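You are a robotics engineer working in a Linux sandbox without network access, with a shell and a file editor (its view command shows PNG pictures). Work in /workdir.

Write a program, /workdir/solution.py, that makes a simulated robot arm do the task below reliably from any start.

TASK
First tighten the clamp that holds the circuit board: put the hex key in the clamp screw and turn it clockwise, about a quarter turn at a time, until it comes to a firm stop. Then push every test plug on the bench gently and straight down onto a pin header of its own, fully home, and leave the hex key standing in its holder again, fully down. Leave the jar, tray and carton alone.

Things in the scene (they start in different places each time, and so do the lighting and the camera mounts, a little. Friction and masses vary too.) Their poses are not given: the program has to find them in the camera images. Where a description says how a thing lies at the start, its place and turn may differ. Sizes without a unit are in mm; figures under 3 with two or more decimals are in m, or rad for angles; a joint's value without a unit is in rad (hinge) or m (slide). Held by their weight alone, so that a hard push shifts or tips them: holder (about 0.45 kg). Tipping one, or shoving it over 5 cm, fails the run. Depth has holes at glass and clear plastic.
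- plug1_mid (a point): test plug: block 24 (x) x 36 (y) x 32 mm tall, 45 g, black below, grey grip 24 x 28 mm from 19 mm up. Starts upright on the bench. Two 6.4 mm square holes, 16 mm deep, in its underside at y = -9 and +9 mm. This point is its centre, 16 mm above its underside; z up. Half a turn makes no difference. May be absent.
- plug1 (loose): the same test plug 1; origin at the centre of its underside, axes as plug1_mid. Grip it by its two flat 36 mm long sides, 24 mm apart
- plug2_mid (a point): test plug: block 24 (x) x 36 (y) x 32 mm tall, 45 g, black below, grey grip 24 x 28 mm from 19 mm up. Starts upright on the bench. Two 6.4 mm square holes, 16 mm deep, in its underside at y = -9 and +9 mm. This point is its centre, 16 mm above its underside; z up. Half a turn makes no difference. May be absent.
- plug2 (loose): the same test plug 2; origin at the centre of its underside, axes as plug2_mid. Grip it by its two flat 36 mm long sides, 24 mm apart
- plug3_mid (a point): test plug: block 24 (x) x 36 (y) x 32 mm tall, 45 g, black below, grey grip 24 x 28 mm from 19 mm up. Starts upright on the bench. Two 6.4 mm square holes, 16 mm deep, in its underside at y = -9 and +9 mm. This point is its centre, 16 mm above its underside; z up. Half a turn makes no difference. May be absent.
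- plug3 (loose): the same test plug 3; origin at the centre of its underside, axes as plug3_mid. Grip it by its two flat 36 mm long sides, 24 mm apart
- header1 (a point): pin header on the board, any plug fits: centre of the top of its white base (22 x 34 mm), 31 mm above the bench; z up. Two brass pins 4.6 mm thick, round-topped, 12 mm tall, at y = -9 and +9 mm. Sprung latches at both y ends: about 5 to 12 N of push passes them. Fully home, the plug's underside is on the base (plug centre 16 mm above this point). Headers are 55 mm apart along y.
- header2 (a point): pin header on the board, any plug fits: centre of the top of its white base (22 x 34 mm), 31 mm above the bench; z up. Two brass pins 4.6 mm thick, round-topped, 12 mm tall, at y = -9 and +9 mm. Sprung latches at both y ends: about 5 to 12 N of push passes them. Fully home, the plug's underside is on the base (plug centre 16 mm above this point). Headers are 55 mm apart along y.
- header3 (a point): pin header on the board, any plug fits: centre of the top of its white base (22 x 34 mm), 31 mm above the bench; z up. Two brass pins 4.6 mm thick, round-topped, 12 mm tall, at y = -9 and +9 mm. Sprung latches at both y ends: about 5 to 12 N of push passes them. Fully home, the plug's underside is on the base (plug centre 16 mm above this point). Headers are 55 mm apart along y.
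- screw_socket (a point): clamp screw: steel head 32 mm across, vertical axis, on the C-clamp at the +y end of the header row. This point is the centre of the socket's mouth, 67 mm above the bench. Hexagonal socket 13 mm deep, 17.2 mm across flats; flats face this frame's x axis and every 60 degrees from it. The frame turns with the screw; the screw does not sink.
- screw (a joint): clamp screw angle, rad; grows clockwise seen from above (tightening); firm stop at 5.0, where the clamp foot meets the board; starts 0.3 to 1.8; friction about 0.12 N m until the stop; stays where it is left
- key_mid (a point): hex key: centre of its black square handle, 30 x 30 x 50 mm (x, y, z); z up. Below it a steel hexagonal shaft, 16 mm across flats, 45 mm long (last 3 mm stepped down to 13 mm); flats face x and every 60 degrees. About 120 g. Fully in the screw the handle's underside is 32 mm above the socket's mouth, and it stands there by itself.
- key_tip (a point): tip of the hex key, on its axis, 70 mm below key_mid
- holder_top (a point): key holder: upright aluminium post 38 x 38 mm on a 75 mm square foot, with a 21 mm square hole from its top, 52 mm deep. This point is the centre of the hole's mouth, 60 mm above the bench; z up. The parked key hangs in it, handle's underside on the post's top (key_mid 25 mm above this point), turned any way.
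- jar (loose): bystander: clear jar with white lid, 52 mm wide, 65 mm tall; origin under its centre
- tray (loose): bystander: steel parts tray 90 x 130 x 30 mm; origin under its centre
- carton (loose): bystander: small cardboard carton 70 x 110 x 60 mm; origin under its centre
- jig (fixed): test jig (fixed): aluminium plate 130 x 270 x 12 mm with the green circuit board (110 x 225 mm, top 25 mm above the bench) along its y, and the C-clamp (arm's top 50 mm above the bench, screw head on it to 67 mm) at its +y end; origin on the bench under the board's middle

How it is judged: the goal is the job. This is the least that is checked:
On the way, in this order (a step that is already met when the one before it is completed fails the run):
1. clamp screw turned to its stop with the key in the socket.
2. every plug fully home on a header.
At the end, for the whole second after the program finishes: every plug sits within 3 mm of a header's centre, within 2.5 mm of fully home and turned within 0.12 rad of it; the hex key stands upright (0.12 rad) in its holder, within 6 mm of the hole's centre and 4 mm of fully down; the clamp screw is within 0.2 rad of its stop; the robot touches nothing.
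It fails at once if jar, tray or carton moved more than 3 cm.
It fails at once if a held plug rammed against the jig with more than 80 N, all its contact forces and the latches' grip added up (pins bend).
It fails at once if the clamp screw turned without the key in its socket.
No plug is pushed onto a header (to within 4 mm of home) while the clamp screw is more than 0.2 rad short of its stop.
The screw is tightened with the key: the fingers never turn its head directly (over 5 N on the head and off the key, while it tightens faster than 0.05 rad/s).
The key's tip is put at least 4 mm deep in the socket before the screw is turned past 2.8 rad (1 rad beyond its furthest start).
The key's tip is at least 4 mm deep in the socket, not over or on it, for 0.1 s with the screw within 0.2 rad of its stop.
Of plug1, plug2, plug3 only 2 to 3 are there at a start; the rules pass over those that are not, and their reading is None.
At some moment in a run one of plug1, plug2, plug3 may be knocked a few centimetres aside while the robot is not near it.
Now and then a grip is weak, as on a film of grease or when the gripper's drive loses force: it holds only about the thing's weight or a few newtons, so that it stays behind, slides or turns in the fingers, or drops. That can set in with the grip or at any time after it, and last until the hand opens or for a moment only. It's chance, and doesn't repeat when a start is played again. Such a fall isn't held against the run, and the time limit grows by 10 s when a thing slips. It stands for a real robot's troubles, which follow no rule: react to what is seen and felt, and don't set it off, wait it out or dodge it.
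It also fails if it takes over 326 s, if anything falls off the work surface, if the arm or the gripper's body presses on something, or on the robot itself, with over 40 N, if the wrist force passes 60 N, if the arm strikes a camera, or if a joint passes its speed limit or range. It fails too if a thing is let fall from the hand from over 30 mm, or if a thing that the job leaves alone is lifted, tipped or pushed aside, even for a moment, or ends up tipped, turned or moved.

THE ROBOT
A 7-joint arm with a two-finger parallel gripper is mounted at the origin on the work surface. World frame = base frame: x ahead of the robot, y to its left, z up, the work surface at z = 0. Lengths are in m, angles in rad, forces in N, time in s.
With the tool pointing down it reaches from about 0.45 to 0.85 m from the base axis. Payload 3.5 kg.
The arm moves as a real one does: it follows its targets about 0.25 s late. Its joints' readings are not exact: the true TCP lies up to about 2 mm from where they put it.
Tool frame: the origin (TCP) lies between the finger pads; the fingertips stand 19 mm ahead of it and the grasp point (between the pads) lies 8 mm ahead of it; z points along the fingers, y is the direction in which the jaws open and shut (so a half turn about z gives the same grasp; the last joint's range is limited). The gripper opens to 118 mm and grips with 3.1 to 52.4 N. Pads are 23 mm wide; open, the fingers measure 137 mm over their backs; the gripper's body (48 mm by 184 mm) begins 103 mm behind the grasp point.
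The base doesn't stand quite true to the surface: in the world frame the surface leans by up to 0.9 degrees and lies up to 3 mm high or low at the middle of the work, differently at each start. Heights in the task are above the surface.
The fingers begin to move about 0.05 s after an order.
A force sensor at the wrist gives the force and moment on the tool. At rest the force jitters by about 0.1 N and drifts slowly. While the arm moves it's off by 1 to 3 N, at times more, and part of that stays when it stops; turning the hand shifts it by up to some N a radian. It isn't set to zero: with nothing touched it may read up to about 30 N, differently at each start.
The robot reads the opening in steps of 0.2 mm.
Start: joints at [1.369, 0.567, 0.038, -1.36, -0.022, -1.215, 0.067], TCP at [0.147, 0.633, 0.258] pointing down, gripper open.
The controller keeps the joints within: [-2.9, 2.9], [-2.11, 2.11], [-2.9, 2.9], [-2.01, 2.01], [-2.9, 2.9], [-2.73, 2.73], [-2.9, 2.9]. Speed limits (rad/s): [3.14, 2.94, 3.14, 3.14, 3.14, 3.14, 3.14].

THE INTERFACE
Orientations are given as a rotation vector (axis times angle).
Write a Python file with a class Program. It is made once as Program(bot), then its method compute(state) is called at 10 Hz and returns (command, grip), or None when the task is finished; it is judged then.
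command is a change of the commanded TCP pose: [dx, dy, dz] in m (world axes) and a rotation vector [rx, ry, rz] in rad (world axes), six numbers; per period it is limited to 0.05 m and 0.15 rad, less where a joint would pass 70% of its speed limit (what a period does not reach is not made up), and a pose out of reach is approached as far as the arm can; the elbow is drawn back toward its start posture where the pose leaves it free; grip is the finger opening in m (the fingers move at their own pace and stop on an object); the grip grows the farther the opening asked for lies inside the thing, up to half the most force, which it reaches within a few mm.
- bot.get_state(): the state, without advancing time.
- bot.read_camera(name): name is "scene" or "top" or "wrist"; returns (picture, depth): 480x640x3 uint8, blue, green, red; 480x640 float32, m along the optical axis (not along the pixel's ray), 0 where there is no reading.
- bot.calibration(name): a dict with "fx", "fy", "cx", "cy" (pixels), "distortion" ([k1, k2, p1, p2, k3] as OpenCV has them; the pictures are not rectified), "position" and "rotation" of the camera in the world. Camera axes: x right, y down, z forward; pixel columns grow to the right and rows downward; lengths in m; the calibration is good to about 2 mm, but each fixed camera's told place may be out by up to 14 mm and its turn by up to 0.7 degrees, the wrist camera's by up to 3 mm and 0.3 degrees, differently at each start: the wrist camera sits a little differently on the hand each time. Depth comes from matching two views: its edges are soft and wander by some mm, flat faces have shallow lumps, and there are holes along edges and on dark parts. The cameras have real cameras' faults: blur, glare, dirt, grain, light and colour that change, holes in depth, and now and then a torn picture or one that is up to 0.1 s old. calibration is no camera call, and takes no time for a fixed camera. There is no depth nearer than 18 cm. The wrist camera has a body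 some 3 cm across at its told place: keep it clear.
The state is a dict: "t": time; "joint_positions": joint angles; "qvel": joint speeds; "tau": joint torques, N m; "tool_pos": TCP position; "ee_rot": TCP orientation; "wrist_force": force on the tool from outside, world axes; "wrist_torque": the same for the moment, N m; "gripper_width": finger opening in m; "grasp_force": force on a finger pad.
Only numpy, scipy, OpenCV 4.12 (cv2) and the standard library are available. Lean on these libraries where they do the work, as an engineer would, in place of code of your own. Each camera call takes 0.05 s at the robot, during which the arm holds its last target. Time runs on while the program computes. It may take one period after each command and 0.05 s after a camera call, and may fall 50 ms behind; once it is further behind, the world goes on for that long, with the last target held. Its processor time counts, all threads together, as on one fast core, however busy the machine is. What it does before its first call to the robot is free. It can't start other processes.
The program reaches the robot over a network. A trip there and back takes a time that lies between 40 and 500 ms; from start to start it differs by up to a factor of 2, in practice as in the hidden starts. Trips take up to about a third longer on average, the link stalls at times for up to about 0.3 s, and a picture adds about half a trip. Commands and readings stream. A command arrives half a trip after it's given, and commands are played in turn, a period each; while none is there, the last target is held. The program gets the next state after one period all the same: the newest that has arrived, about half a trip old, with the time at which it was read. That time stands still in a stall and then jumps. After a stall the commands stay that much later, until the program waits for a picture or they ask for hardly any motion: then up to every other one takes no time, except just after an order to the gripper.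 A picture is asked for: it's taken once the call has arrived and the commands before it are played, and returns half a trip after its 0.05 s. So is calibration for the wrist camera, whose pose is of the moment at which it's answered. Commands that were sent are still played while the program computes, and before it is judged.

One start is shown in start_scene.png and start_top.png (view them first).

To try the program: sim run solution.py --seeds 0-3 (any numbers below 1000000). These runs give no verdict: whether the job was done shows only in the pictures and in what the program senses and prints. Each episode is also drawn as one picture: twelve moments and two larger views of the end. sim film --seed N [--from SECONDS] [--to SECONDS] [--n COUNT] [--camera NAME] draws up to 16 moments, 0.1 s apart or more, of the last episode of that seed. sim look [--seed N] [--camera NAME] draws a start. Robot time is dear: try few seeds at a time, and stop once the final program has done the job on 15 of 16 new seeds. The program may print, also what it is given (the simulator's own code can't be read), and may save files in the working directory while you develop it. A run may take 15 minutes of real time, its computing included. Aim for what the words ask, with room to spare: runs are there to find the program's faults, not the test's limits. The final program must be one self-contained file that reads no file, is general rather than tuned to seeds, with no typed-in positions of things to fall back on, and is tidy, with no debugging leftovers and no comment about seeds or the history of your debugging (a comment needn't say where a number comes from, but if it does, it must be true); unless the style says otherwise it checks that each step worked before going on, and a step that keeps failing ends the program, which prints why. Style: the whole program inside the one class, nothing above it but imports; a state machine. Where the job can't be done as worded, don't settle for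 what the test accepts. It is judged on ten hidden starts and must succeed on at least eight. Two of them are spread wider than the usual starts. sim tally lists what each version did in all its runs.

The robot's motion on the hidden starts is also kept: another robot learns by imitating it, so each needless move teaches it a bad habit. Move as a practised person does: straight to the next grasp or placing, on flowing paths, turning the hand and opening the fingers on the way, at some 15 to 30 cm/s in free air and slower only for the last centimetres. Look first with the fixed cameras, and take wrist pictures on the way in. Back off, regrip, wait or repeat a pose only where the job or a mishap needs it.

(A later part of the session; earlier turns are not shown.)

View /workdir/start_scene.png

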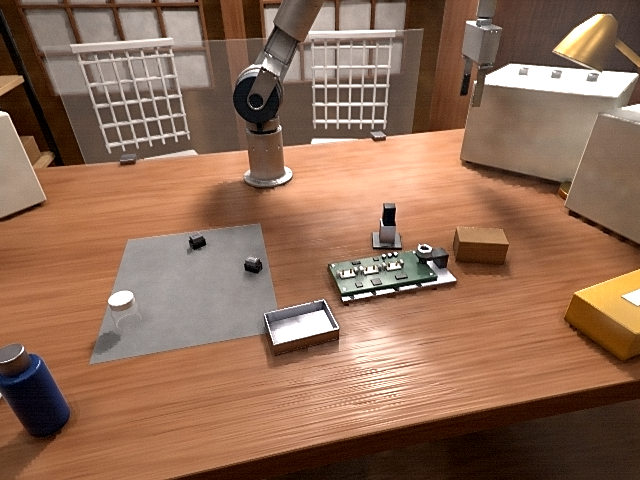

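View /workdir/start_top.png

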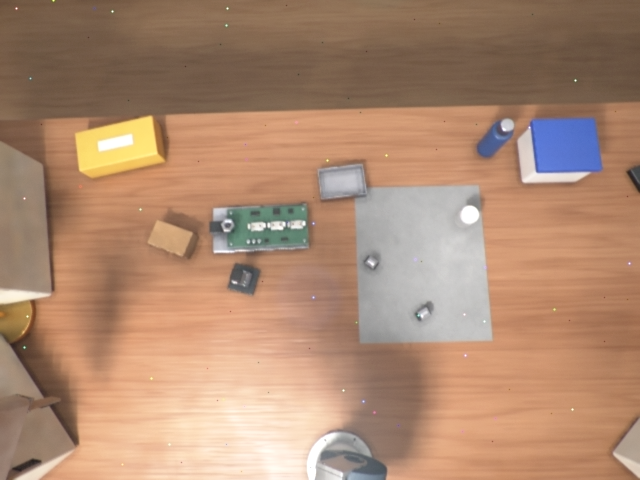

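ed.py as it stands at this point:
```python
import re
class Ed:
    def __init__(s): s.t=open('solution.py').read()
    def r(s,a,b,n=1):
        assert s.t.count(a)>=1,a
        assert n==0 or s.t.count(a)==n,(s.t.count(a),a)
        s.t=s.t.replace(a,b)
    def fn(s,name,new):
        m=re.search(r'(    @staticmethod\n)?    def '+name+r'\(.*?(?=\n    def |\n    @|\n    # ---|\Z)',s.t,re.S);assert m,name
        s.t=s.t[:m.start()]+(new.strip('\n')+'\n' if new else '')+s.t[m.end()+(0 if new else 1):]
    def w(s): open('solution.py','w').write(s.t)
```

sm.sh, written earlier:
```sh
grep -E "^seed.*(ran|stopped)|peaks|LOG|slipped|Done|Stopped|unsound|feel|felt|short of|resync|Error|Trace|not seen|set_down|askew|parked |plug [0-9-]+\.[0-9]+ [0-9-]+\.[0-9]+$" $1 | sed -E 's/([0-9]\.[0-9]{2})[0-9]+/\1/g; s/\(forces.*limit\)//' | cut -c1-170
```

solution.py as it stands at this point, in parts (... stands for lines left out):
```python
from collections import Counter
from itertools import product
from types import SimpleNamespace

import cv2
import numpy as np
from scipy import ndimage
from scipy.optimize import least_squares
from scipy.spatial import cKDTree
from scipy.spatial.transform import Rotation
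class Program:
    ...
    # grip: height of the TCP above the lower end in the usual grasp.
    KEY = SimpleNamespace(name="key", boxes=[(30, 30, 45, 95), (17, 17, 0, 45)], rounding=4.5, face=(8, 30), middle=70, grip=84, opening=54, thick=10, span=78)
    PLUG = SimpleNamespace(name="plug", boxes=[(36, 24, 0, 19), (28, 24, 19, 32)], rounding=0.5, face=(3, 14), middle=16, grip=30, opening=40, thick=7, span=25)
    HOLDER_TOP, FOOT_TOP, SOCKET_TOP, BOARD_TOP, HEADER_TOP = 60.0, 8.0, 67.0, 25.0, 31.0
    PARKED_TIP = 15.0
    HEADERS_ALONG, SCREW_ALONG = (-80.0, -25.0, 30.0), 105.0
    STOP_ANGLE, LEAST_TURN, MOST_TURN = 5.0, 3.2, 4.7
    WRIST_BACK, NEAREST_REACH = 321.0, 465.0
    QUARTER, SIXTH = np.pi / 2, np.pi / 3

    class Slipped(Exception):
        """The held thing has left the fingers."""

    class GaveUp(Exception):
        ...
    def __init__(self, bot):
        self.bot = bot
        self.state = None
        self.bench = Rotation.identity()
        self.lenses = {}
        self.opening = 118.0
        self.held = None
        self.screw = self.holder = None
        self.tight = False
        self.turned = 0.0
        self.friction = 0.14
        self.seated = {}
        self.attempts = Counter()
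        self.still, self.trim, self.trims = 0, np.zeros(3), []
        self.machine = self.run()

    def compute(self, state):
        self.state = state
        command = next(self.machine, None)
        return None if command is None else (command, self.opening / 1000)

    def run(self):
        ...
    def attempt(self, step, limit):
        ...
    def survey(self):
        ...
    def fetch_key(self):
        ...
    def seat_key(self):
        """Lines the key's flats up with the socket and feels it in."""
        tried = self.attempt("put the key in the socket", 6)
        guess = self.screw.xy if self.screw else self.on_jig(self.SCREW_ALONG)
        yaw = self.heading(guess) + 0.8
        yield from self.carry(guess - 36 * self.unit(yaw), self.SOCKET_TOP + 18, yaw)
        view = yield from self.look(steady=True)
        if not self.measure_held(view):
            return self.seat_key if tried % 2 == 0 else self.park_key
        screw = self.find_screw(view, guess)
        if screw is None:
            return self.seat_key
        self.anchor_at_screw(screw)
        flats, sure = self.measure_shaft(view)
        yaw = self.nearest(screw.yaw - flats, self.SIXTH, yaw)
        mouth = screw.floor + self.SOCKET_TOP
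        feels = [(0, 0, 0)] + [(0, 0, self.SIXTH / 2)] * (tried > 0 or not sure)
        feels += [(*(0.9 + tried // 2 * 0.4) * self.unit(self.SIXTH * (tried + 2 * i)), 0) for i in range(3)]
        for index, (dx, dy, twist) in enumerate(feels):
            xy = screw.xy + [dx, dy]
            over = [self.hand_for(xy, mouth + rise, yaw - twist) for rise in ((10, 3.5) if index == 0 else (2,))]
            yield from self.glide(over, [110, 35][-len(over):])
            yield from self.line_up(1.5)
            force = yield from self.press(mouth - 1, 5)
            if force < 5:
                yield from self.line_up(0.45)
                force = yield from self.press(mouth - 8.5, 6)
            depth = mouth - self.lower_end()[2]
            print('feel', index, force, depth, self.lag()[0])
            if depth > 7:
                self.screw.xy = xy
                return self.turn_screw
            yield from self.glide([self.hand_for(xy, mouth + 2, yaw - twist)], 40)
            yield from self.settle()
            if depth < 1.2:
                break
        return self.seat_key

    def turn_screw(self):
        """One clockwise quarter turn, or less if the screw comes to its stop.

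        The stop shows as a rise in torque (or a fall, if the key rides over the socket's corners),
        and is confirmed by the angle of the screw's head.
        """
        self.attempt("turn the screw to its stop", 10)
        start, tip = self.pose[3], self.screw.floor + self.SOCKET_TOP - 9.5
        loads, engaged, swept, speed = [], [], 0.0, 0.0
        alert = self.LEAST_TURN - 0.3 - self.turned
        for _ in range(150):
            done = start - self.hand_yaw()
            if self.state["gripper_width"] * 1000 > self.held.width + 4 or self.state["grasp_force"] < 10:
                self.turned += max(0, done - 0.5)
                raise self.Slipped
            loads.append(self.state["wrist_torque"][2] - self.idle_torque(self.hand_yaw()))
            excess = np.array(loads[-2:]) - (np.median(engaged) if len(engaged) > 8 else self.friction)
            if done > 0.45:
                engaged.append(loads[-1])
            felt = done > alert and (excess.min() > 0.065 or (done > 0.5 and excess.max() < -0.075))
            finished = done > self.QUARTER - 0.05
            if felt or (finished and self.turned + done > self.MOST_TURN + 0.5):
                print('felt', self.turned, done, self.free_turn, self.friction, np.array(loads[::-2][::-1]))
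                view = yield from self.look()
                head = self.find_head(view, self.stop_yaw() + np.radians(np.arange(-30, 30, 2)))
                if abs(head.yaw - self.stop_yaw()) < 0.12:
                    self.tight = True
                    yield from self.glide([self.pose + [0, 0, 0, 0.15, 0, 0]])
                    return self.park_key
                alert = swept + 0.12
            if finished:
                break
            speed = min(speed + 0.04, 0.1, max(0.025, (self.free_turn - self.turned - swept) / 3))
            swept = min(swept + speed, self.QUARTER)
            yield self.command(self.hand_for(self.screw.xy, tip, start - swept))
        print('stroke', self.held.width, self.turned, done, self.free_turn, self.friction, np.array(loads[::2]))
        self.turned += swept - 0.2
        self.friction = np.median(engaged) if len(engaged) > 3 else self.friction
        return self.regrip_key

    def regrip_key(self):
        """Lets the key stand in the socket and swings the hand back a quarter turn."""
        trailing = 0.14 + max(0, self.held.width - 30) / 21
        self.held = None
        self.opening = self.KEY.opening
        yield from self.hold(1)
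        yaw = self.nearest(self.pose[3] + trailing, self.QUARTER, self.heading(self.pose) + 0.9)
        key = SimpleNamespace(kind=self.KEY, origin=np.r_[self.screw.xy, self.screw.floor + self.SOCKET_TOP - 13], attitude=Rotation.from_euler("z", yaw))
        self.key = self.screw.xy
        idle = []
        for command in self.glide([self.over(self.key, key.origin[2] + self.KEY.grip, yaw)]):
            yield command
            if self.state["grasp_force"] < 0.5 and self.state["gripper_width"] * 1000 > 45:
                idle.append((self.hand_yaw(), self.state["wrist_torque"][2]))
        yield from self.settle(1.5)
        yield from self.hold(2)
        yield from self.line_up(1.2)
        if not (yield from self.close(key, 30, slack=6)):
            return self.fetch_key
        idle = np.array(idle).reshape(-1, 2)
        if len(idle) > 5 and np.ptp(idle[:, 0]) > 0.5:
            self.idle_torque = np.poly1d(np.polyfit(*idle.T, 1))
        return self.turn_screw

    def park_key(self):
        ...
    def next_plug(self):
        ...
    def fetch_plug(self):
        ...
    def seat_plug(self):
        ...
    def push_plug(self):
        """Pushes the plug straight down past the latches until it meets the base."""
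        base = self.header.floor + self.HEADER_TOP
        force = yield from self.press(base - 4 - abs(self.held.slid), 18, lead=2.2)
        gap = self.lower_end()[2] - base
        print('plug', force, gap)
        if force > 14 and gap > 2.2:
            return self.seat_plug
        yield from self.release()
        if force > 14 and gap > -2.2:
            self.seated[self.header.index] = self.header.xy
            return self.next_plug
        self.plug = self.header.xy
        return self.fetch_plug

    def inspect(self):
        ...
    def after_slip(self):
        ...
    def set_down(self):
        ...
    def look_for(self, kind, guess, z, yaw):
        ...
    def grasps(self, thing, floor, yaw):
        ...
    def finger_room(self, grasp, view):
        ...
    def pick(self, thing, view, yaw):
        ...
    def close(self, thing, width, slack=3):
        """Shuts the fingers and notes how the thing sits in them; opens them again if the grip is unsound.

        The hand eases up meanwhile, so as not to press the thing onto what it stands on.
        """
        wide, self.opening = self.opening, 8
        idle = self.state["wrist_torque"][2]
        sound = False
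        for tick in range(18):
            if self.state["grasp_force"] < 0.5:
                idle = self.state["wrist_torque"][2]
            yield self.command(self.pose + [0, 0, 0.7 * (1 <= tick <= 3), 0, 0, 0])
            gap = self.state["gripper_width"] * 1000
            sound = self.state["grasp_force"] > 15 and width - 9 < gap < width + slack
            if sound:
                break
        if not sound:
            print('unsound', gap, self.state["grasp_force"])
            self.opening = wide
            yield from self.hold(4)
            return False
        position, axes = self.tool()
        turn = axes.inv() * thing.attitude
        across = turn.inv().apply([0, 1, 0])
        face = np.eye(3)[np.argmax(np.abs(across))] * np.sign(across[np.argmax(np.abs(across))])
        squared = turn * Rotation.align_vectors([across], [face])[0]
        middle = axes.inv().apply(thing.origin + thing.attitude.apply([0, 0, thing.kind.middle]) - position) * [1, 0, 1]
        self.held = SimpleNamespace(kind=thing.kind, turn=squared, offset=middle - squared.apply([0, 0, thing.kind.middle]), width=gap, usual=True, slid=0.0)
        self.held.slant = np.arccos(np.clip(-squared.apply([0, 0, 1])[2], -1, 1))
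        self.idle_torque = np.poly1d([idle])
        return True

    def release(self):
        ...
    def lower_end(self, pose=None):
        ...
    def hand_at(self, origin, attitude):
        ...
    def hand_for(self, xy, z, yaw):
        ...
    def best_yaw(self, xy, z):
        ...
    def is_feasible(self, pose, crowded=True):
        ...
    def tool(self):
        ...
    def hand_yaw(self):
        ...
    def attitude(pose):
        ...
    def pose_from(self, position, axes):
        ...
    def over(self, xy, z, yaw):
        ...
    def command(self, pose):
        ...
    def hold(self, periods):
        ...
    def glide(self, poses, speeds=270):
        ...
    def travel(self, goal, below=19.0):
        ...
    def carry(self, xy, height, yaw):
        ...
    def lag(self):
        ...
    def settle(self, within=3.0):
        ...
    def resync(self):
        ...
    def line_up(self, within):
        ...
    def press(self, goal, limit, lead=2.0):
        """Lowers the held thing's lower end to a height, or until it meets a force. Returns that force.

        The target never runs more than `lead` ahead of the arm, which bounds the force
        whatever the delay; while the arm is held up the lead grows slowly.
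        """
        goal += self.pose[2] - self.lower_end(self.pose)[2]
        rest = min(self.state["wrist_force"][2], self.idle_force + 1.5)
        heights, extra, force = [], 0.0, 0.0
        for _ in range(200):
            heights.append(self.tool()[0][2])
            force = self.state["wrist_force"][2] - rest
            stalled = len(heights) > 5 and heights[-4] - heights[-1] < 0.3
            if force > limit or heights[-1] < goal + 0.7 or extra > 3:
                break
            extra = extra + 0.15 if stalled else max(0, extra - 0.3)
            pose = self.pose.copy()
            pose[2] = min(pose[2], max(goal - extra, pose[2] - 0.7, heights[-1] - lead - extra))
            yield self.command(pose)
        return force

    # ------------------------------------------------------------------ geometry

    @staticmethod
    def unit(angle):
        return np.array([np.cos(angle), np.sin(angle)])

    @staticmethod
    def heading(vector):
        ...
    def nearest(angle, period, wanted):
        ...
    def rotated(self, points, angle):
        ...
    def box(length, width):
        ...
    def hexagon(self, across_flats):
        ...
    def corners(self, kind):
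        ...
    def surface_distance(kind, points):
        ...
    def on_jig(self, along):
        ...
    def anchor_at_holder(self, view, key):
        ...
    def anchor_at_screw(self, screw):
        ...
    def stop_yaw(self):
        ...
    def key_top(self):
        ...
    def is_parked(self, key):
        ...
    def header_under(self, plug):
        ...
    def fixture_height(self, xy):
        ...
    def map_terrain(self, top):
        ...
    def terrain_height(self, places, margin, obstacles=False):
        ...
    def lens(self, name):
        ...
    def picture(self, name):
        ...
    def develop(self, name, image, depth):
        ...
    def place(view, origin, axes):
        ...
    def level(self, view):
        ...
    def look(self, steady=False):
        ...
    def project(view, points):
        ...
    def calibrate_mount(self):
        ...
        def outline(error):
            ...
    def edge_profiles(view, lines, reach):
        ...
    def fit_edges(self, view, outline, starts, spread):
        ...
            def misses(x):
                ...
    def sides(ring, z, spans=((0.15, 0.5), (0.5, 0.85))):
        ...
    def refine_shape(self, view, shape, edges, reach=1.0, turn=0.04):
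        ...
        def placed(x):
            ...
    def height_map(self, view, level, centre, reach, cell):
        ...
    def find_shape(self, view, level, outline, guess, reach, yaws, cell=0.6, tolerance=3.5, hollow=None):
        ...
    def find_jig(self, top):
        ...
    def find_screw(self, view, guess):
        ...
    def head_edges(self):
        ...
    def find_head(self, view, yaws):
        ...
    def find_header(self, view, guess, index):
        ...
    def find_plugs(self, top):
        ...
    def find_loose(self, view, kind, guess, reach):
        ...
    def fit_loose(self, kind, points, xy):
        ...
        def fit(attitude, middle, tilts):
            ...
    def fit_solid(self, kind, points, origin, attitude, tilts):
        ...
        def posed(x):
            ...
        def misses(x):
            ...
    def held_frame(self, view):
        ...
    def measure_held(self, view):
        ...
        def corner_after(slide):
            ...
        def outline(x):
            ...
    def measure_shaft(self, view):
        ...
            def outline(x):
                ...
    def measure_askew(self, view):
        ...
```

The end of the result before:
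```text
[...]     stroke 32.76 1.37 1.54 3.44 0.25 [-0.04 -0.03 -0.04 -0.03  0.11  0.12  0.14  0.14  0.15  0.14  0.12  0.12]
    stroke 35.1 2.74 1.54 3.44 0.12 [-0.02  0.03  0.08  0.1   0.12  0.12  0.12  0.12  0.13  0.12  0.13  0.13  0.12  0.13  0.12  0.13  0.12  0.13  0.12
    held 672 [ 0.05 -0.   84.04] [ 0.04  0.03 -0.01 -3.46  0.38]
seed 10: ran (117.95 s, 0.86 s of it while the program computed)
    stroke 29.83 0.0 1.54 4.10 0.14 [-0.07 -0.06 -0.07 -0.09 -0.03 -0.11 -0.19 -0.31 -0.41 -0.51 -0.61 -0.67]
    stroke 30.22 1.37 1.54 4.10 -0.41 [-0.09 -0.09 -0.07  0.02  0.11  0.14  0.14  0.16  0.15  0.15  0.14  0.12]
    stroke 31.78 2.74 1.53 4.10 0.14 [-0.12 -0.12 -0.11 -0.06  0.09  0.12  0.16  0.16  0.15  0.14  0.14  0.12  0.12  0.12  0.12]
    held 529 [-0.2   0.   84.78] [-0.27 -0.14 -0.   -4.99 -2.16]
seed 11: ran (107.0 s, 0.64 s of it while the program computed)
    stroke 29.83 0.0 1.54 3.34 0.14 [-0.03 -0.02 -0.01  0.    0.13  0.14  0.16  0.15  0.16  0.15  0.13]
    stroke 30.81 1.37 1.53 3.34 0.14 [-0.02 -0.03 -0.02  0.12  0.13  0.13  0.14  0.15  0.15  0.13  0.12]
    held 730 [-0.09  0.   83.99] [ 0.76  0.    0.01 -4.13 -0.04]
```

```bash
cd /workdir; python3 - <<'E'
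from ed import Ed
e=Ed()
e.r("from collections import Counter","from collections import Counter, deque")
e.r("        self.attempts = Counter()\n","        self.attempts = Counter()\n        self.wrenches = deque(maxlen=22)\n        self.idle_torque = None\n")
e.r("        self.state = state\n        command","        self.state = state\n        self.wrenches.append(np.r_[state[\"wrist_force\"], state[\"wrist_torque\"]])\n        command")
e.r("    WRIST_BACK, NEAREST_REACH = 321.0, 465.0","    WRIST_BACK, SENSOR_BACK, NEAREST_REACH = 321.0, 210.0, 465.0")
a=e.t.index("        feels = [(0, 0, 0)]");b=e.t.index("    def turn_screw")
e.t=e.t[:a]+'''        xy = screw.xy
        yield from self.glide([self.hand_for(xy, mouth + rise, yaw) for rise in (10, 3.5)], [110, 35])
        for feel in range(4):
            yield from self.line_up(1.5)
            if (yield from self.press(mouth - 1, 5)) < 5:
                yield from self.line_up(0.45)
                yield from self.press(mouth - 8.5, 6)
            tip = self.lower_end()[2]
            print('feel', feel, mouth - tip, self.lag()[0])
            if mouth - tip > 7:
                self.screw.xy = xy
                return self.turn_screw
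            yield from self.hold(2)
            rim = self.contact_side()
            print('rim', rim)
            away = -self.heading(rim) if False else self.heading(-rim) if np.linalg.norm(rim) > 3.5 else 2.4 * (4 * tried + feel)
            lifted = self.hand_for(xy, tip + 4.5, yaw)
            if feel == (0 if not sure else 2) and mouth - tip > 2:
                yield from self.glide([lifted], 40)
                yield from self.settle(2)
                yaw -= self.SIXTH / 2
            elif feel == 2 and not sure:
                yield from self.glide([lifted], 40)
                yield from self.settle(2)
                yaw += self.SIXTH / 2
            else:
                xy = xy + (0.8 if mouth - tip > 2 else 1.4) * self.unit(away)
            yield from self.glide([lifted, self.hand_for(xy, tip + 4.5, yaw)], 40)
            yield from self.settle(2)
        return self.seat_key

'''+e.t[b:]
e.r('''            away = -self.heading(rim) if False else self.heading(-rim) if np.linalg.norm(rim) > 3.5 else 2.4 * (4 * tried + feel)
            lifted = self.hand_for(xy, tip + 4.5, yaw)
            if feel == (0 if not sure else 2) and mouth - tip > 2:
                yield from self.glide([lifted], 40)
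                yield from self.settle(2)
                yaw -= self.SIXTH / 2
            elif feel == 2 and not sure:
                yield from self.glide([lifted], 40)
                yield from self.settle(2)
                yaw += self.SIXTH / 2
            else:
                xy = xy + (0.8 if mouth - tip > 2 else 1.4) * self.unit(away)
            yield from self.glide([lifted, self.hand_for(xy, tip + 4.5, yaw)], 40)
            yield from self.settle(2)
''','''            yield from self.glide([self.hand_for(xy, tip + 4.5, yaw)], 40)
            yield from self.settle(2.5)
            if mouth - tip > 2 and (feel == 2 or feel == 0 and not sure):
                yaw += self.SIXTH / 2 * (1 if feel else -1)
            else:
                away = self.heading(-rim) if np.linalg.norm(rim) > 3.5 else 2.4 * (4 * tried + feel)
                xy = xy + (0.8 if mouth - tip > 2 else 1.4) * self.unit(away)
            yield from self.glide([self.hand_for(xy, tip + 4, yaw)], 40)
''')
e.r('''"""Lines the key's flats up with the socket and feels it in."""''','''"""Lines the key's flats up with the socket and feels it in.

        If the shaft stands on the rim it is moved away from the side that touches, or turned by half a flat.
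        """''')
e.r("for feel in range(4):","for feel in range(5):");e.r("(4 * tried + feel)","(5 * tried + feel)")
e.r("if mouth - tip > 2 and (feel == 2 or feel == 0 and not sure):\n                yaw += self.SIXTH / 2 * (1 if feel else -1)","if mouth - tip > 2 and (feel == 3 or feel == 1 and not sure):\n                yaw += self.SIXTH / 2 * (1 if feel == 3 else -1)")
e.r('self.attempt("put the key in the socket", 6)','self.attempt("put the key in the socket", 7)')
e.r('''    # ------------------------------------------------------------------ geometry
''','''    def contact_side(self):
        """Where, from its axis, the held thing has just touched down: from the change in force and moment."""
        wrenches = np.array(self.wrenches)
        free = wrenches[wrenches[:, 2] < wrenches[:, 2].min() + 1.2][-7:]
        fx, fy, fz, mx, my, _ = wrenches[-3:].mean(axis=0) - np.median(free, axis=0)
        lever = self.SENSOR_BACK + self.held.offset[2]
        return np.array([-lever * fx - 1000 * my, 1000 * mx - lever * fy]) / max(fz, 3)

    # ------------------------------------------------------------------ geometry
''')
e.r("self.idle_force + 1.5","self.idle_force + 3")
# turning
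e.r("start, tip = self.pose[3], self.screw.floor + self.SOCKET_TOP - 9.5\n","start = self.pose[3]\n        tip = self.screw.floor + self.SOCKET_TOP - (12 if self.turned else 9.5)\n        idle = self.idle_torque or (lambda yaw, rest=self.state[\"wrist_torque\"][2]: rest)\n")
e.r("- self.idle_torque(self.hand_yaw()))","- idle(self.hand_yaw()))")
e.r("self.friction = np.median(engaged) if len(engaged) > 3 else self.friction","if self.idle_torque and len(engaged) > 3:\n            self.friction = np.clip(np.median(engaged), 0.08, 0.2)")
e.r('''        yield from self.settle(1.5)
        yield from self.hold(2)
        yield from self.line_up(1.2)
        if not (yield from self.close(key, 30, slack=6)):
            return self.fetch_key
        idle = np.array(idle).reshape(-1, 2)
        if len(idle) > 5 and np.ptp(idle[:, 0]) > 0.5:
            self.idle_torque = np.poly1d(np.polyfit(*idle.T, 1))
        return self.turn_screw
''','''        yaws, torques = np.reshape(idle, (-1, 2)).T
        if len(np.unique(yaws.round(1))) > 5:
            curve = np.polynomial.Polynomial.fit(yaws, torques, 3)
            self.idle_torque = lambda yaw: curve(np.clip(yaw, yaws.min() - 0.15, yaws.max() + 0.15))
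        return self.turn_screw if (yield from self.close(key, 30, slack=6.5)) else self.fetch_key
''')
e.r("for command in self.glide([self.over(self.key, key.origin[2] + self.KEY.grip, yaw)]):","swing = self.glide([self.over(self.key, key.origin[2] + self.KEY.grip, yaw)])\n        for command in chain(swing, self.settle(1.5), self.hold(2), self.line_up(1.2)):")
e.r("import product","import chain, product")
e.r('swings the hand back a quarter turn."""','swings the hand back a quarter turn.\n\n        The empty swing shows how the torque reading drifts with the yaw.\n        """')
e.r('''        idle = self.state["wrist_torque"][2]
        sound = False''','''        sound = False''')
e.r('''            if self.state["grasp_force"] < 0.5:
                idle = self.state["wrist_torque"][2]
''','')
e.r("        self.idle_torque = np.poly1d([idle])\n","")
e.r("self.press(base - 4 - abs(self.held.slid)","self.press(base - 5 - abs(self.held.slid)")
e.r("if force > 14 and gap > 2.2","if force > 14 and gap > 5");e.r("if force > 14 and gap > -2.2","if force > 14 and gap > -3.5")
e.w()
E
cat > inj.py <<'E'

class Program(Logged):
    """drops the key once and a plug once in transit; starts with the clamp taken as tight when SKIP"""
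    drops={}
    def compute(s,st):
        r=super().compute(st)
        if r is None: return r
        h=s.held
        if getattr(s,'until',0)>st['t']: return r[0],0.04 if st['gripper_width']<0.037 and not getattr(s,'op',0) else 0.008 if setattr(s,'op',1) is None else 0
        if h and s.name.startswith('seat_') and 'travel' in s.name and h.kind.name not in s.drops:
            s.n=getattr(s,'n',0)+1
            if s.n==(12 if h.kind.name=='key' else 8): s.drops[h.kind.name]=1;s.n=0;s.until=st['t']+1.2;s.op=0;print('INJECT',st['t'])
        return r
E
python3 mkdev.py f inj.py; time sim run dev.py --seeds 5-6 | sed -E 's/([0-9]\.[0-9]{2})[0-9]+/\1/g' | cut -c1-170
```

```text
seed 5: ran (153.15 s, 2.03 s of it while the program computed)
  peaks (forces smoothed over 0.04 s; joint_speed as a share of its limit): {'wrist_N': 30.15, 'joint_speed': 0.53}
  printed:
    LOG /workdir/d/f_1.pkl
    mount [-2.66 -0.94 -1.05  0.48 -0.78 -0.44] 1.0
    == 0.7 fetch_key
    loose key 2758 0.97 0.15 0.0 14.87 [-1.23  3.71]
    foot 0.42 [ 0.  -1.6] [-1.23  3.71]
    grasp key [383.77 351.21  99.53   1.1   -0.     0.  ] True True 54 0.0 14.87
    == 4.9 seat_key
    INJECT 5.97
    The key slipped at 6.8 s.
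    == 6.8 after_slip
    == 7.1 fetch_key
    loose key 4297 0.91 0.23 1.55 13.50 [-32.55  67.05]
    grasp key [580.77 265.12  26.14   2.26   0.61   0.48] False True 54 1.55 13.50
    == 12.9 park_key
    The key slipped at 13.7 s.
    == 13.7 after_slip
    == 14.0 fetch_key
    loose key 3860 0.93 0.22 1.54 13.63 [  0.29 -10.77]
    grasp key [581.17 268.77  24.05   2.39   0.    -0.  ] False False 54 1.54 13.63
    == 20.7 set_down
    == 26.6 fetch_key
    loose key 4251 0.94 0.21 1.55 13.71 [-36.42  61.62]
    grasp key [512.56 292.72  26.69   2.1    0.66   0.4 ] False True 54 1.55 13.71
    == 33.3 park_key
    askew key 4810 0.95 [ 2.04 -0.65  2.04] 0.02
    askew post 6327 0.99 [1.58 3.   1.29]
    parked 7.34 0.11
    == 44.9 fetch_key
    loose key 2742 0.98 0.14 0.0 14.93 [-0.91 -0.67]
    grasp key [384.44 351.94  99.53   0.7   -0.     0.  ] True True 54 0.0 14.93
    == 49.4 seat_key
    drift [ 0.27 -0.21 -0.18]
    held 752 [-0.11 -0.   83.95] [ 0.71  0.   -0.01 -2.45  0.47]
    screw 0.74 [-2.4 -3. ]
    refine 24 [ 0.2  -0.02 -0.03  0.07] 0.95
    shaft [(array([-0.54,  0.06]), 0.8, 1.72), (array([-0.38, -0.01]), 1.0, 2.1)]
    feel 0 8.05 [ 0.02 -0.01  0.44]
    == 58.0 turn_screw
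    stroke 29.83 0.0 1.54 3.44 0.14 [ 0.    0.    0.   -0.01  0.08  0.03 -0.   -0.1  -0.18 -0.26 -0.37 -0.39]
    == 60.2 regrip_key
    == 63.4 turn_screw
    stroke 30.61 1.37 1.54 3.44 0.14 [-0.    0.01  0.01  0.05  0.13  0.14  0.13  0.15  0.15  0.16  0.13  0.15]
    == 65.6 regrip_key
    == 68.9 turn_screw
    stroke 30.03 2.74 1.52 3.44 0.13 [-0.    0.01  0.02  0.16  0.16  0.15  0.14  0.13  0.14  0.12  0.14  0.14  0.11  0.13  0.12  0.12  0.12  0.13  0.13  0.13  0.12  0.12 
    == 73.7 regrip_key
    == 77.1 turn_screw
    felt 4.11 0.59 3.44 0.12 [-0.01 -0.    0.01  0.    0.    0.07  0.13  0.13  0.13  0.14  0.13  0.14  0.13  0.19  0.26]
    refine 8 [ 1.49 -0.74 -0.11  0.04] 0.87
    head 0.27 0.10 -0.00 [ 1.49 -0.74]
    == 81.0 park_key
    held 614 [-0.05 -0.   84.63] [ 0.22  0.01 -0.03 -5.86 -1.12]
    holder 0.67 [-2.4 -0.6]
    parked 7.51 0.25
    == 90.5 fetch_plug
    loose plug 2379 0.96 0.17 0.0 -0.00 [ 5.47 -1.47]
    grasp plug [ 490.09 -121.06   29.32    1.19    0.      0.  ] True True 40 0.0 -0.00
    == 95.6 seat_plug
    INJECT 96.3
    The plug slipped at 97.2 s.
    == 97.2 after_slip
    == 97.5 fetch_plug
    loose plug 1614 0.94 0.20 1.56 11.53 [-32.25 -74.89]
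    grasp plug [627.43 -50.72  22.67  -0.35  -0.01   0.  ] False False 52 1.56 11.53
    == 105.4 set_down
    == 110.6 fetch_plug
    loose plug 3061 0.97 0.14 1.56 11.46 [-15.68   5.05]
    grasp plug [ 590.88 -113.25   24.01   -0.44    0.33    0.71] False True 52 1.56 11.46
    == 116.8 set_down
    == 124.4 fetch_plug
    loose plug 2416 0.96 0.17 0.0 -0.04 [-1.3  -1.26]
    grasp plug [ 578.15 -112.32   29.8     0.47    0.      0.  ] True True 40 0.0 -0.04
    == 128.5 seat_plug
    drift [-0.08  0.06 -0.09]
    held 257 [-0.03  0.   30.58] [ 2.    0.01 -0.02 -2.04 -0.75]
    header 0.73 [ 3.  -0.6]
    refine 10 [ 0.09 -0.08  0.02  0.21] 1.0
    == 131.8 push_plug
    plug 19.28 0.56
    == 136.7 fetch_plug
    loose plug 2549 0.96 0.18 0.0 -0.23 [ 6.07 -3.32]
    grasp plug [ 469.48 -215.94   29.27    1.62    0.      0.  ] True True 40 0.0 -0.23
    == 141.6 seat_plug
    drift [ 0.14  0.59 -0.08]
    held 281 [-0.92  0.   29.75] [-0.8   0.   -0.02 -2.79  1.15]
    header 0.75 [1.2 2.4]
    refine 10 [-0.38 -0.23 -0.    0.29] 1.0
    == 144.9 push_plug
    plug 19.61 0.44
    == 149.7 inspect
    loose plug 1644 0.93 0.20 0.0 30.75 [-0.92  0.26]
    inspect 1 (30.75, array([-0.92,  0.26]), 0.0)
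    loose plug 1551 0.97 0.17 0.0 30.77 [-0.48 -1.95]
    inspect 0 (30.77, array([-0.48, -1.95]), 0.0)
    key at the end 0.41
    Done: clamp tight, key parked, all plugs home.
seed 6: ran (140.57 s, 1.29 s of it while the program computed)
  peaks (forces smoothed over 0.04 s; joint_speed as a share of its limit): {'wrist_N': 21.52, 'joint_speed': 0.37}
  printed:
    LOG /workdir/d/f_0.pkl
    mount [-0.58 -1.11  2.13 -0.9   0.74  2.33] 1.0
    == 0.9 fetch_key
    loose key 3276 0.98 0.15 0.0 14.55 [4.47 7.15]
    foot 0.48 [ 0.  -0.8] [4.47 7.15]
    grasp key [506.97 452.15 111.19   1.55  -0.     0.  ] True True 54 0.0 14.55
    == 6.1 seat_key
    INJECT 7.19
    The key slipped at 8.1 s.
    == 8.1 after_slip
    == 8.4 fetch_key
    loose key 4638 0.92 0.22 1.54 13.46 [-37.08  64.36]
    grasp key [607.57 248.11  37.09   2.06   0.68   0.36] False True 54 1.54 13.46
    == 15.0 park_key
    askew key 3842 0.92 [ 1.31 -0.6   1.19] 0.01
    askew post 6706 0.99 [0.84 1.29 0.46]
    parked 4.09 0.02
    == 30.2 fetch_key
    loose key 3527 0.98 0.14 0.0 14.57 [ 0.5  -2.22]
    grasp key [508.32 450.42 112.01   0.38  -0.     0.  ] True True 54 0.0 14.57
    == 35.5 seat_key
    drift [ 0.01 -1.12  0.09]
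    drift [-0.15  0.56 -0.  ]
    held 637 [ 0.79 -0.   82.86] [ 0.05 -0.03  0.   -3.08 -0.68]
    screw 0.74 [-1.8 -7.8]
    refine 24 [-0.13 -0.36 -0.01 -0.09] 1.0
    shaft [(array([-0.86,  0.52]), 0.8, 1.66), (array([-1.23,  0.19]), 0.83, 1.75)]
    feel 0 4.95 [ 0.31 -0.    2.39]
    rim [4.38 3.41]
    feel 1 5.15 [ 0.42  0.39 -4.2 ]
    rim [-2.89 -0.32]
    feel 2 4.66 [ 0.08 -0.07  2.05]
    rim [-6.43 -7.08]
    feel 3 7.86 [-0.04 -0.01  1.54]
    == 65.5 turn_screw
    stroke 29.83 0.0 1.52 3.33 0.14 [ 0.   -0.01 -0.   -0.    0.06  0.03  0.01 -0.    0.    0.03  0.05  0.06]
    == 67.7 regrip_key
    == 71.4 turn_screw
    stroke 31.2 1.37 1.54 3.33 0.14 [-0.01 -0.01  0.    0.01  0.13  0.15  0.13  0.13  0.14  0.13  0.14  0.14  0.12]
    == 73.8 regrip_key
    == 77.8 turn_screw
    felt 2.74 0.85 3.33 0.13 [-0.    0.02  0.02  0.02  0.13  0.13  0.14  0.12  0.11  0.12  0.13  0.13  0.16  0.23]
    refine 8 [ 0.66  0.78 -0.02  0.03] 1.0
    head 0.26 0.0 -0.02 [0.66 0.78]
    == 82.0 park_key
    held 675 [-0.13  0.   84.75] [ 0.65 -0.02 -0.01 -3.8  -0.51]
    holder 0.70 [ 0.6 -0.6]
    parked 5.17 0.51
    == 95.9 fetch_plug
    loose plug 2686 0.96 0.17 0.0 -0.21 [-1.47  7.4 ]
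    grasp plug [ 543.78 -140.79   38.87    0.66    0.      0.  ] True True 40 0.0 -0.21
    == 102.0 seat_plug
    INJECT 102.70
    The plug slipped at 104.6 s.
    == 104.6 after_slip
    == 104.8 fetch_plug
    loose plug 2424 0.98 0.15 0.0 24.76 [-32.29 -35.83]
    grasp plug [605.97 -87.7   66.86   1.47   0.     0.  ] True True 30.52 0.0 24.76
    == 108.5 seat_plug
    drift [-0.16 -1.13  0.1 ]
    drift [-0.02  0.02 -0.02]
    held 269 [ 1.18  0.   31.17] [-0.14 -0.02 -0.02 -0.1   0.7 ]
    header 0.76 [0.  0.6]
    refine 10 [-0.18 -0.13 -0.01  0.18] 1.0
    == 112.1 push_plug
    plug 19.80 0.90
    == 119.3 fetch_plug
    loose plug 2676 0.96 0.19 0.0 -0.28 [-4.02  3.41]
    grasp plug [ 430.45 -351.58   39.37    1.67    0.      0.  ] True True 40 0.0 -0.28
    == 124.6 seat_plug
    drift [ 0.01  0.04 -0.03]
    held 293 [-1.84  0.   29.95] [-1.85 -0.06 -0.02 -0.17 -0.46]
    header 0.74 [0.  0.6]
    refine 10 [-0.32 -0.28  0.02  0.03] 1.0
    == 128.7 push_plug
    plug 20.02 -0.12
    == 136.6 inspect
    loose plug 1611 0.93 0.20 0.0 30.57 [-2.12 -0.37]
    inspect 1 (30.57, array([-2.12, -0.37]), 0.0)
    loose plug 1546 0.94 0.20 2.10e-08 30.53 [-1.65  0.4 ]
    inspect 0 (30.53, array([-1.65,  0.4 ]), 2.10e-08)
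    key at the end 0.58
    Done: clamp tight, key parked, all plugs home.
seed 5 drawn, picture: /workdir/pics/film_32_5.png
seed 6 drawn, picture: /workdir/pics/film_32_6.png
2 run

real	2m39.004s
user	0m0.040s
sys	0m0.005s
```

```bash
cd /workdir && wc -l solution.py && sed -n 1,420p solution.py
```

```bash
cd /workdir && sed -n 421,800p solution.py
```

```bash
cd /workdir && sed -n '801,$p' solution.py; cat mkdev.py sm.sh inj.py; sim tally
```

```text
1277 solution.py
from collections import Counter, deque
from itertools import chain, product
from types import SimpleNamespace

import cv2
import numpy as np
from scipy import ndimage
from scipy.optimize import least_squares
from scipy.spatial import cKDTree
from scipy.spatial.transform import Rotation


class Program:
    """Tightens the board clamp with the hex key, parks the key and seats the test plugs.

    A state machine: each state is a generator that yields one command per period and
    returns the next state. Lengths are in mm, in a frame whose z is normal to the bench.
    A hand pose is [x, y, z, yaw, lean about x, lean about y]. The frame of the key or of a
    plug has its origin at the middle of the lower end, z up and x along the gripped sides.
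    """

    # boxes: (length, width, bottom, top); the first one has the face that the wrist camera sees.
    # grip: height of the TCP above the lower end in the usual grasp.
    KEY = SimpleNamespace(name="key", boxes=[(30, 30, 45, 95), (17, 17, 0, 45)], rounding=4.5, face=(8, 30), middle=70, grip=84, opening=54, thick=10, span=78)
    PLUG = SimpleNamespace(name="plug", boxes=[(36, 24, 0, 19), (28, 24, 19, 32)], rounding=0.5, face=(3, 14), middle=16, grip=30, opening=40, thick=7, span=25)
    HOLDER_TOP, FOOT_TOP, SOCKET_TOP, BOARD_TOP, HEADER_TOP = 60.0, 8.0, 67.0, 25.0, 31.0
    PARKED_TIP = 15.0
    HEADERS_ALONG, SCREW_ALONG = (-80.0, -25.0, 30.0), 105.0
    STOP_ANGLE, LEAST_TURN, MOST_TURN = 5.0, 3.2, 4.7
    WRIST_BACK, SENSOR_BACK, NEAREST_REACH = 321.0, 210.0, 465.0
    QUARTER, SIXTH = np.pi / 2, np.pi / 3

    class Slipped(Exception):
        """The held thing has left the fingers."""

    class GaveUp(Exception):
        """A step keeps failing."""

    def __init__(self, bot):
        self.bot = bot
        self.state = None
        self.bench = Rotation.identity()
        self.lenses = {}
        self.opening = 118.0
        self.held = None
        self.screw = self.holder = None
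        self.tight = False
        self.turned = 0.0
        self.friction = 0.14
        self.seated = {}
        self.attempts = Counter()
        self.wrenches = deque(maxlen=22)
        self.idle_torque = None
        self.still, self.trim, self.trims = 0, np.zeros(3), []
        self.machine = self.run()

    def compute(self, state):
        self.state = state
        self.wrenches.append(np.r_[state["wrist_force"], state["wrist_torque"]])
        command = next(self.machine, None)
        return None if command is None else (command, self.opening / 1000)

    def run(self):
        state = self.survey
        while state:
            try:
                state = yield from state()
            except self.Slipped:
                state = self.after_slip
            except self.GaveUp as reason:
                print(f"Stopped: {reason}")
                return
        print("Done: clamp tight, key parked, all plugs home.")

    def attempt(self, step, limit):
        """Counts the tries at a step and returns how many came before this one."""
        if self.attempts[step] >= limit:
            raise self.GaveUp(f"could not {step} in {limit} tries")
        self.attempts[step] += 1
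        return self.attempts[step] - 1

    # ------------------------------------------------------------------ states: the key

    def survey(self):
        """Finds everything roughly from above and calibrates the wrist camera on the fingers."""
        self.attempt("find the key, the jig and the plugs", 5)
        top = self.picture("top")
        key = self.find_shape(top, 110, self.box(30, 30), (560, 0), (300, 650), [0, 0.5, 1.0], cell=2.5, tolerance=9)
        self.jig = self.find_jig(top)
        self.top_shift = np.zeros(2)
        self.plugs = self.find_plugs(top)
        if key.score < 0.35 or self.jig.score < 0.5 or not self.plugs:
            yield np.zeros(6)
            return self.survey
        self.key = key.xy
        self.map_terrain(top)
        while not self.calibrate_mount():
            self.attempt("see the fingers with the wrist camera", 6)
            yield np.zeros(6)
        self.sent = self.tool()
        self.pose = np.r_[self.sent[0], self.heading(self.sent[1].apply([1, 0, 0])), 0, 0]
        return self.fetch_key

    def fetch_key(self):
        """Looks at the key on the way in and grips it, wherever it is."""
        self.attempt("pick up the key", 10)
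        self.opening = self.KEY.opening
        yaw = self.heading(self.on_jig(self.SCREW_ALONG)) + 0.8
        view, key = yield from self.look_for(self.KEY, self.key, self.key_top() + 62, yaw)
        if key is None:
            raise self.GaveUp("the key is not to be seen")
        if self.holder is None:
            key = self.anchor_at_holder(view, key)
        self.key = key.origin[:2]
        if self.tight and self.is_parked(key):
            return self.next_plug
        in_socket = self.screw and key.tilt < 0.15 and np.linalg.norm(self.key - self.screw.xy) < 5 and key.height < self.SOCKET_TOP - 6
        if not (yield from self.pick(key, view, yaw)):
            return self.fetch_key
        if not self.held.usual:
            return self.park_key if self.held.slant < 0.9 else self.set_down
        if self.tight:
            return self.park_key
        return self.turn_screw if in_socket else self.seat_key

    def seat_key(self):
        """Lines the key's flats up with the socket and feels it in.

        If the shaft stands on the rim it is moved away from the side that touches, or turned by half a flat.
        """
        tried = self.attempt("put the key in the socket", 7)
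        guess = self.screw.xy if self.screw else self.on_jig(self.SCREW_ALONG)
        yaw = self.heading(guess) + 0.8
        yield from self.carry(guess - 36 * self.unit(yaw), self.SOCKET_TOP + 18, yaw)
        view = yield from self.look(steady=True)
        if not self.measure_held(view):
            return self.seat_key if tried % 2 == 0 else self.park_key
        screw = self.find_screw(view, guess)
        if screw is None:
            return self.seat_key
        self.anchor_at_screw(screw)
        flats, sure = self.measure_shaft(view)
        yaw = self.nearest(screw.yaw - flats, self.SIXTH, yaw)
        mouth = screw.floor + self.SOCKET_TOP
        xy = screw.xy
        yield from self.glide([self.hand_for(xy, mouth + rise, yaw) for rise in (10, 3.5)], [110, 35])
        for feel in range(5):
            yield from self.line_up(1.5)
            if (yield from self.press(mouth - 1, 5)) < 5:
                yield from self.line_up(0.45)
                yield from self.press(mouth - 8.5, 6)
            tip = self.lower_end()[2]
            print('feel', feel, mouth - tip, self.lag()[0])
            if mouth - tip > 7:
                self.screw.xy = xy
                return self.turn_screw
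            yield from self.hold(2)
            rim = self.contact_side()
            print('rim', rim)
            yield from self.glide([self.hand_for(xy, tip + 4.5, yaw)], 40)
            yield from self.settle(2.5)
            if mouth - tip > 2 and (feel == 3 or feel == 1 and not sure):
                yaw += self.SIXTH / 2 * (1 if feel == 3 else -1)
            else:
                away = self.heading(-rim) if np.linalg.norm(rim) > 3.5 else 2.4 * (5 * tried + feel)
                xy = xy + (0.8 if mouth - tip > 2 else 1.4) * self.unit(away)
            yield from self.glide([self.hand_for(xy, tip + 4, yaw)], 40)
        return self.seat_key

    def turn_screw(self):
        """One clockwise quarter turn, or less if the screw comes to its stop.

        The stop shows as a rise in torque (or a fall, if the key rides over the socket's corners),
        and is confirmed by the angle of the screw's head.
        """
        self.attempt("turn the screw to its stop", 10)
        start = self.pose[3]
        tip = self.screw.floor + self.SOCKET_TOP - (12 if self.turned else 9.5)
        idle = self.idle_torque or (lambda yaw, rest=self.state["wrist_torque"][2]: rest)
        loads, engaged, swept, speed = [], [], 0.0, 0.0
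        alert = self.LEAST_TURN - 0.3 - self.turned
        for _ in range(150):
            done = start - self.hand_yaw()
            if self.state["gripper_width"] * 1000 > self.held.width + 4 or self.state["grasp_force"] < 10:
                self.turned += max(0, done - 0.5)
                raise self.Slipped
            loads.append(self.state["wrist_torque"][2] - idle(self.hand_yaw()))
            excess = np.array(loads[-2:]) - (np.median(engaged) if len(engaged) > 8 else self.friction)
            if done > 0.45:
                engaged.append(loads[-1])
            felt = done > alert and (excess.min() > 0.065 or (done > 0.5 and excess.max() < -0.075))
            finished = done > self.QUARTER - 0.05
            if felt or (finished and self.turned + done > self.MOST_TURN + 0.5):
                print('felt', self.turned, done, self.free_turn, self.friction, np.array(loads[::-2][::-1]))
                view = yield from self.look()
                head = self.find_head(view, self.stop_yaw() + np.radians(np.arange(-30, 30, 2)))
                if abs(head.yaw - self.stop_yaw()) < 0.12:
                    self.tight = True
                    yield from self.glide([self.pose + [0, 0, 0, 0.15, 0, 0]])
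                    return self.park_key
                alert = swept + 0.12
            if finished:
                break
            speed = min(speed + 0.04, 0.1, max(0.025, (self.free_turn - self.turned - swept) / 3))
            swept = min(swept + speed, self.QUARTER)
            yield self.command(self.hand_for(self.screw.xy, tip, start - swept))
        print('stroke', self.held.width, self.turned, done, self.free_turn, self.friction, np.array(loads[::2]))
        self.turned += swept - 0.2
        if self.idle_torque and len(engaged) > 3:
            self.friction = np.clip(np.median(engaged), 0.08, 0.2)
        return self.regrip_key

    def regrip_key(self):
        """Lets the key stand in the socket and swings the hand back a quarter turn.

        The empty swing shows how the torque reading drifts with the yaw.
        """
        trailing = 0.14 + max(0, self.held.width - 30) / 21
        self.held = None
        self.opening = self.KEY.opening
        yield from self.hold(1)
        yaw = self.nearest(self.pose[3] + trailing, self.QUARTER, self.heading(self.pose) + 0.9)
        key = SimpleNamespace(kind=self.KEY, origin=np.r_[self.screw.xy, self.screw.floor + self.SOCKET_TOP - 13], attitude=Rotation.from_euler("z", yaw))
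        self.key = self.screw.xy
        idle = []
        swing = self.glide([self.over(self.key, key.origin[2] + self.KEY.grip, yaw)])
        for command in chain(swing, self.settle(1.5), self.hold(2), self.line_up(1.2)):
            yield command
            if self.state["grasp_force"] < 0.5 and self.state["gripper_width"] * 1000 > 45:
                idle.append((self.hand_yaw(), self.state["wrist_torque"][2]))
        yaws, torques = np.reshape(idle, (-1, 2)).T
        if len(np.unique(yaws.round(1))) > 5:
            curve = np.polynomial.Polynomial.fit(yaws, torques, 3)
            self.idle_torque = lambda yaw: curve(np.clip(yaw, yaws.min() - 0.15, yaws.max() + 0.15))
        return self.turn_screw if (yield from self.close(key, 30, slack=6.5)) else self.fetch_key

    def park_key(self):
        """Stands the key in its holder, fully down."""
        tried = self.attempt("put the key in its holder", 8)
        askew = self.held.slant > 0.35
        yaw = self.best_yaw(self.holder.xy, self.PARKED_TIP) if askew else self.pose[3]
        yield from self.carry(self.holder.xy - (20 if askew else 38) * self.unit(yaw), self.HOLDER_TOP + 25, yaw)
        view = yield from self.look()
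        if askew:
            self.measure_askew(view)
        else:
            self.measure_held(view)
            holder = self.find_shape(view, self.HOLDER_TOP, self.box(38, 38), self.holder.xy, 20, np.radians(np.arange(0, 90, 5)), hollow=self.box(21, 21))
            print('holder', holder.score, holder.xy - self.holder.xy)
            if holder.score > 0.45:
                self.holder = holder
        mouth, home = self.holder.floor + self.HOLDER_TOP, self.holder.floor + self.PARKED_TIP
        feels = [np.zeros(2)] + [(2.0 + tried) * self.unit(self.QUARTER * (i + tried / 2)) for i in range(4)]
        for index, shift in enumerate(feels):
            xy = self.holder.xy + shift
            over = [self.hand_for(xy, mouth + rise, yaw) for rise in ((12, 4) if index == 0 else (4,))]
            yield from self.glide(over, [130, 50][-len(over):])
            yield from self.line_up(1.5)
            yield from self.press(mouth - 6, 4, lead=2.5)
            if mouth - self.lower_end()[2] > 5:
                break
            yield from self.glide([self.hand_for(xy, mouth + 4, yaw)], 40)
            yield from self.settle()
        else:
            return self.park_key
        yield from self.glide([self.hand_for(xy, home + rise, yaw) for rise in (12, 4.5)], [25 if askew else 70, 25])
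        force = yield from self.press(home - 3, 4)
        gap = self.lower_end()[2] - home
        print('parked', force, gap)
        if gap > 25:
            return self.park_key
        self.key = xy
        yield from self.release()
        return self.next_plug if self.tight and not askew and force > 3 and abs(gap) < 3.5 else self.fetch_key

    # ------------------------------------------------------------------ states: the plugs

    def next_plug(self):
        """Chooses the plug nearest to the jig, or goes on to the final check."""
        if not self.seated:
            plugs = self.find_plugs(self.picture("top"))
            if len(plugs) >= len(self.plugs):
                self.plugs = plugs
        if not self.plugs or len(self.seated) == 3:
            return self.inspect
        self.plugs.sort(key=lambda xy: -np.linalg.norm(xy - self.on_jig(self.HEADERS_ALONG[0])))
        self.plug = self.plugs.pop()
        yield from ()
        return self.fetch_plug

    def fetch_plug(self):
        """Looks at a plug on the way in and grips it, wherever it is."""
        self.attempt(f"pick up plug {len(self.seated) + 1}", 8)
        self.opening = self.PLUG.opening
        yaw = (self.jig.yaw + self.heading(self.plug)) / 2 + 0.2
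        rise = 30 if self.terrain_height(self.plug[None], 20)[0] > 20 else 0
        view, plug = yield from self.look_for(self.PLUG, self.plug, 105 + rise, yaw)
        if plug is None:
            return self.next_plug
        self.plug = plug.origin[:2]
        self.plugs = [xy for xy in self.plugs if np.linalg.norm(xy - self.plug) > 20]
        header = self.header_under(plug)
        if header is not None and plug.height < self.HEADER_TOP + 1.2:
            self.seated[header] = self.plug
            return self.next_plug
        if not (yield from self.pick(plug, view, (yaw + self.jig.yaw) / 2)):
            return self.fetch_plug
        if not self.held.usual:
            return self.set_down
        if header is not None and plug.height < self.HEADER_TOP + 9:
            self.header = SimpleNamespace(index=header, xy=self.plug, floor=plug.origin[2] - plug.height)
            return self.push_plug
        return self.seat_plug

    def seat_plug(self):
        """Brings the plug over a free header, the farthest needed one first."""
        tried = self.attempt(f"put plug {len(self.seated) + 1} on a header", 9)
        free = [index for index in range(3) if index not in self.seated]
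        index = free[min(len(self.plugs), len(free) - 1)]
        guess = self.on_jig(self.HEADERS_ALONG[index])
        yaw = self.jig.yaw
        yield from self.carry(guess - 36 * self.unit(yaw), self.HEADER_TOP + 30, yaw)
        view = yield from self.look(steady=True)
        if not self.measure_held(view) or self.held.slid > 8:
            return self.set_down
        self.header = self.find_header(view, guess, index)
        if self.header is None:
            return self.seat_plug
        xy = self.header.xy + (tried > 1) * 1.5 * self.unit(yaw + tried * self.QUARTER)
        base = self.header.floor + self.HEADER_TOP
        yield from self.glide([self.hand_for(xy, base + rise, self.jig.yaw) for rise in (22, 15.5)], [110, 35])
        yield from self.line_up(0.9)
        return self.push_plug

    def push_plug(self):
        """Pushes the plug straight down past the latches until it meets the base."""
        base = self.header.floor + self.HEADER_TOP
        force = yield from self.press(base - 5 - abs(self.held.slid), 18, lead=2.2)
        gap = self.lower_end()[2] - base
        print('plug', force, gap)
        if force > 14 and gap > 5:
            return self.seat_plug
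        yield from self.release()
        if force > 14 and gap > -3.5:
            self.seated[self.header.index] = self.header.xy
            return self.next_plug
        self.plug = self.header.xy
        return self.fetch_plug

    def inspect(self):
        """Backs off and checks that every plug is home, none is left and the key is parked."""
        self.attempt("get everything in place", 5)
        yaw = self.jig.yaw
        nearest = self.on_jig(self.HEADERS_ALONG[min(self.seated, default=0)])
        yield from self.travel(self.over(nearest, self.screw.floor + 190, yaw))
        view = yield from self.look()
        for index, xy in list(self.seated.items()):
            plug = self.find_loose(view, self.PLUG, xy, 15)
            print('inspect', index, plug and (plug.height, plug.origin[:2] - xy, plug.tilt))
            if plug is None or self.header_under(plug) != index or plug.height > self.HEADER_TOP + 1.8:
                del self.seated[index]
                self.plug = xy
                return self.fetch_plug
        top = self.picture("top")
        self.plugs = self.find_plugs(top)
        if self.plugs and len(self.seated) < 3:
            return self.next_plug
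        if len(self.seated) < self.plug_count:
            raise self.GaveUp("a plug is not to be seen")
        key = self.find_shape(top, 110, self.box(30, 30), self.holder.xy - self.top_shift, 30, [0, 0.5, 1.0], cell=2.5, tolerance=9)
        print('key at the end', key.score)
        if key.score < 0.3 and self.attempts["get everything in place"] == 1:
            self.key = self.holder.xy
            return self.fetch_key
        return None

    # ------------------------------------------------------------------ states: mishaps

    def after_slip(self):
        """Stops, opens the hand and goes to look where the thing has ended up."""
        kind, where = self.held.kind, self.lower_end()[:2]
        print(f"The {kind.name} slipped at {self.state['t']:.1f} s.")
        self.held = None
        self.opening = kind.opening
        yield from self.hold(3)
        if kind is self.KEY:
            self.key = where
            return self.fetch_key
        self.plug = where
        return self.fetch_plug

    def set_down(self):
        """Lays or stands the held thing on a clear spot, as near to upright as the hand allows."""
        self.attempt("set a thing down to grip it anew", 8)
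        held = self.held
        rest = self.QUARTER * np.ceil((held.slant - 0.9) / self.QUARTER)
        up = held.turn.apply([0, 0, 1])
        axis = np.cross([0, 0, -1], up)
        axis = held.turn.inv().apply(axis)
        axis = np.round(axis / np.abs(axis).max() * 0.51) if rest else np.zeros(3)
        lying = Rotation.from_rotvec(axis * rest)
        lowest = lying.apply(self.corners(held.kind))[:, 2].min()
        floor = self.holder.floor if held.kind is self.KEY else self.screw.floor
        options = []
        for radius, azimuth, yaw in product((540, 590, 640), self.heading(self.pose) + np.arange(-0.8, 0.81, 0.1), np.arange(12) * np.pi / 6):
            xy = radius * self.unit(azimuth)
            if self.terrain_height(xy[None], held.kind.span + 25)[0] > 10:
                continue
            attitude = Rotation.from_euler("z", yaw) * lying
            thing = SimpleNamespace(kind=held.kind, attitude=attitude, origin=np.r_[xy - attitude.apply([0, 0, held.kind.middle])[:2], floor - lowest])
            pose = self.hand_at(thing.origin, attitude)
            options.append((np.linalg.norm(xy - self.pose[:2]) + 80 * abs(pose[3] - self.pose[3]), pose, thing))
        for _, pose, thing in sorted(options, key=lambda option: option[0]):
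            if self.is_feasible(pose) and any(self.is_feasible(grasp.pose) for grasp in self.grasps(thing, floor, pose[3]) if grasp.rights):
                break
        else:
            raise self.GaveUp(f"there is no clear spot to set the {held.kind.name} down")
        yield from self.travel(pose + [0, 0, 30, 0, 0, 0], held.kind.span + 19)
        yield from self.resync()
        yield from self.glide([pose + [0, 0, 8, 0, 0, 0]], 40)
```

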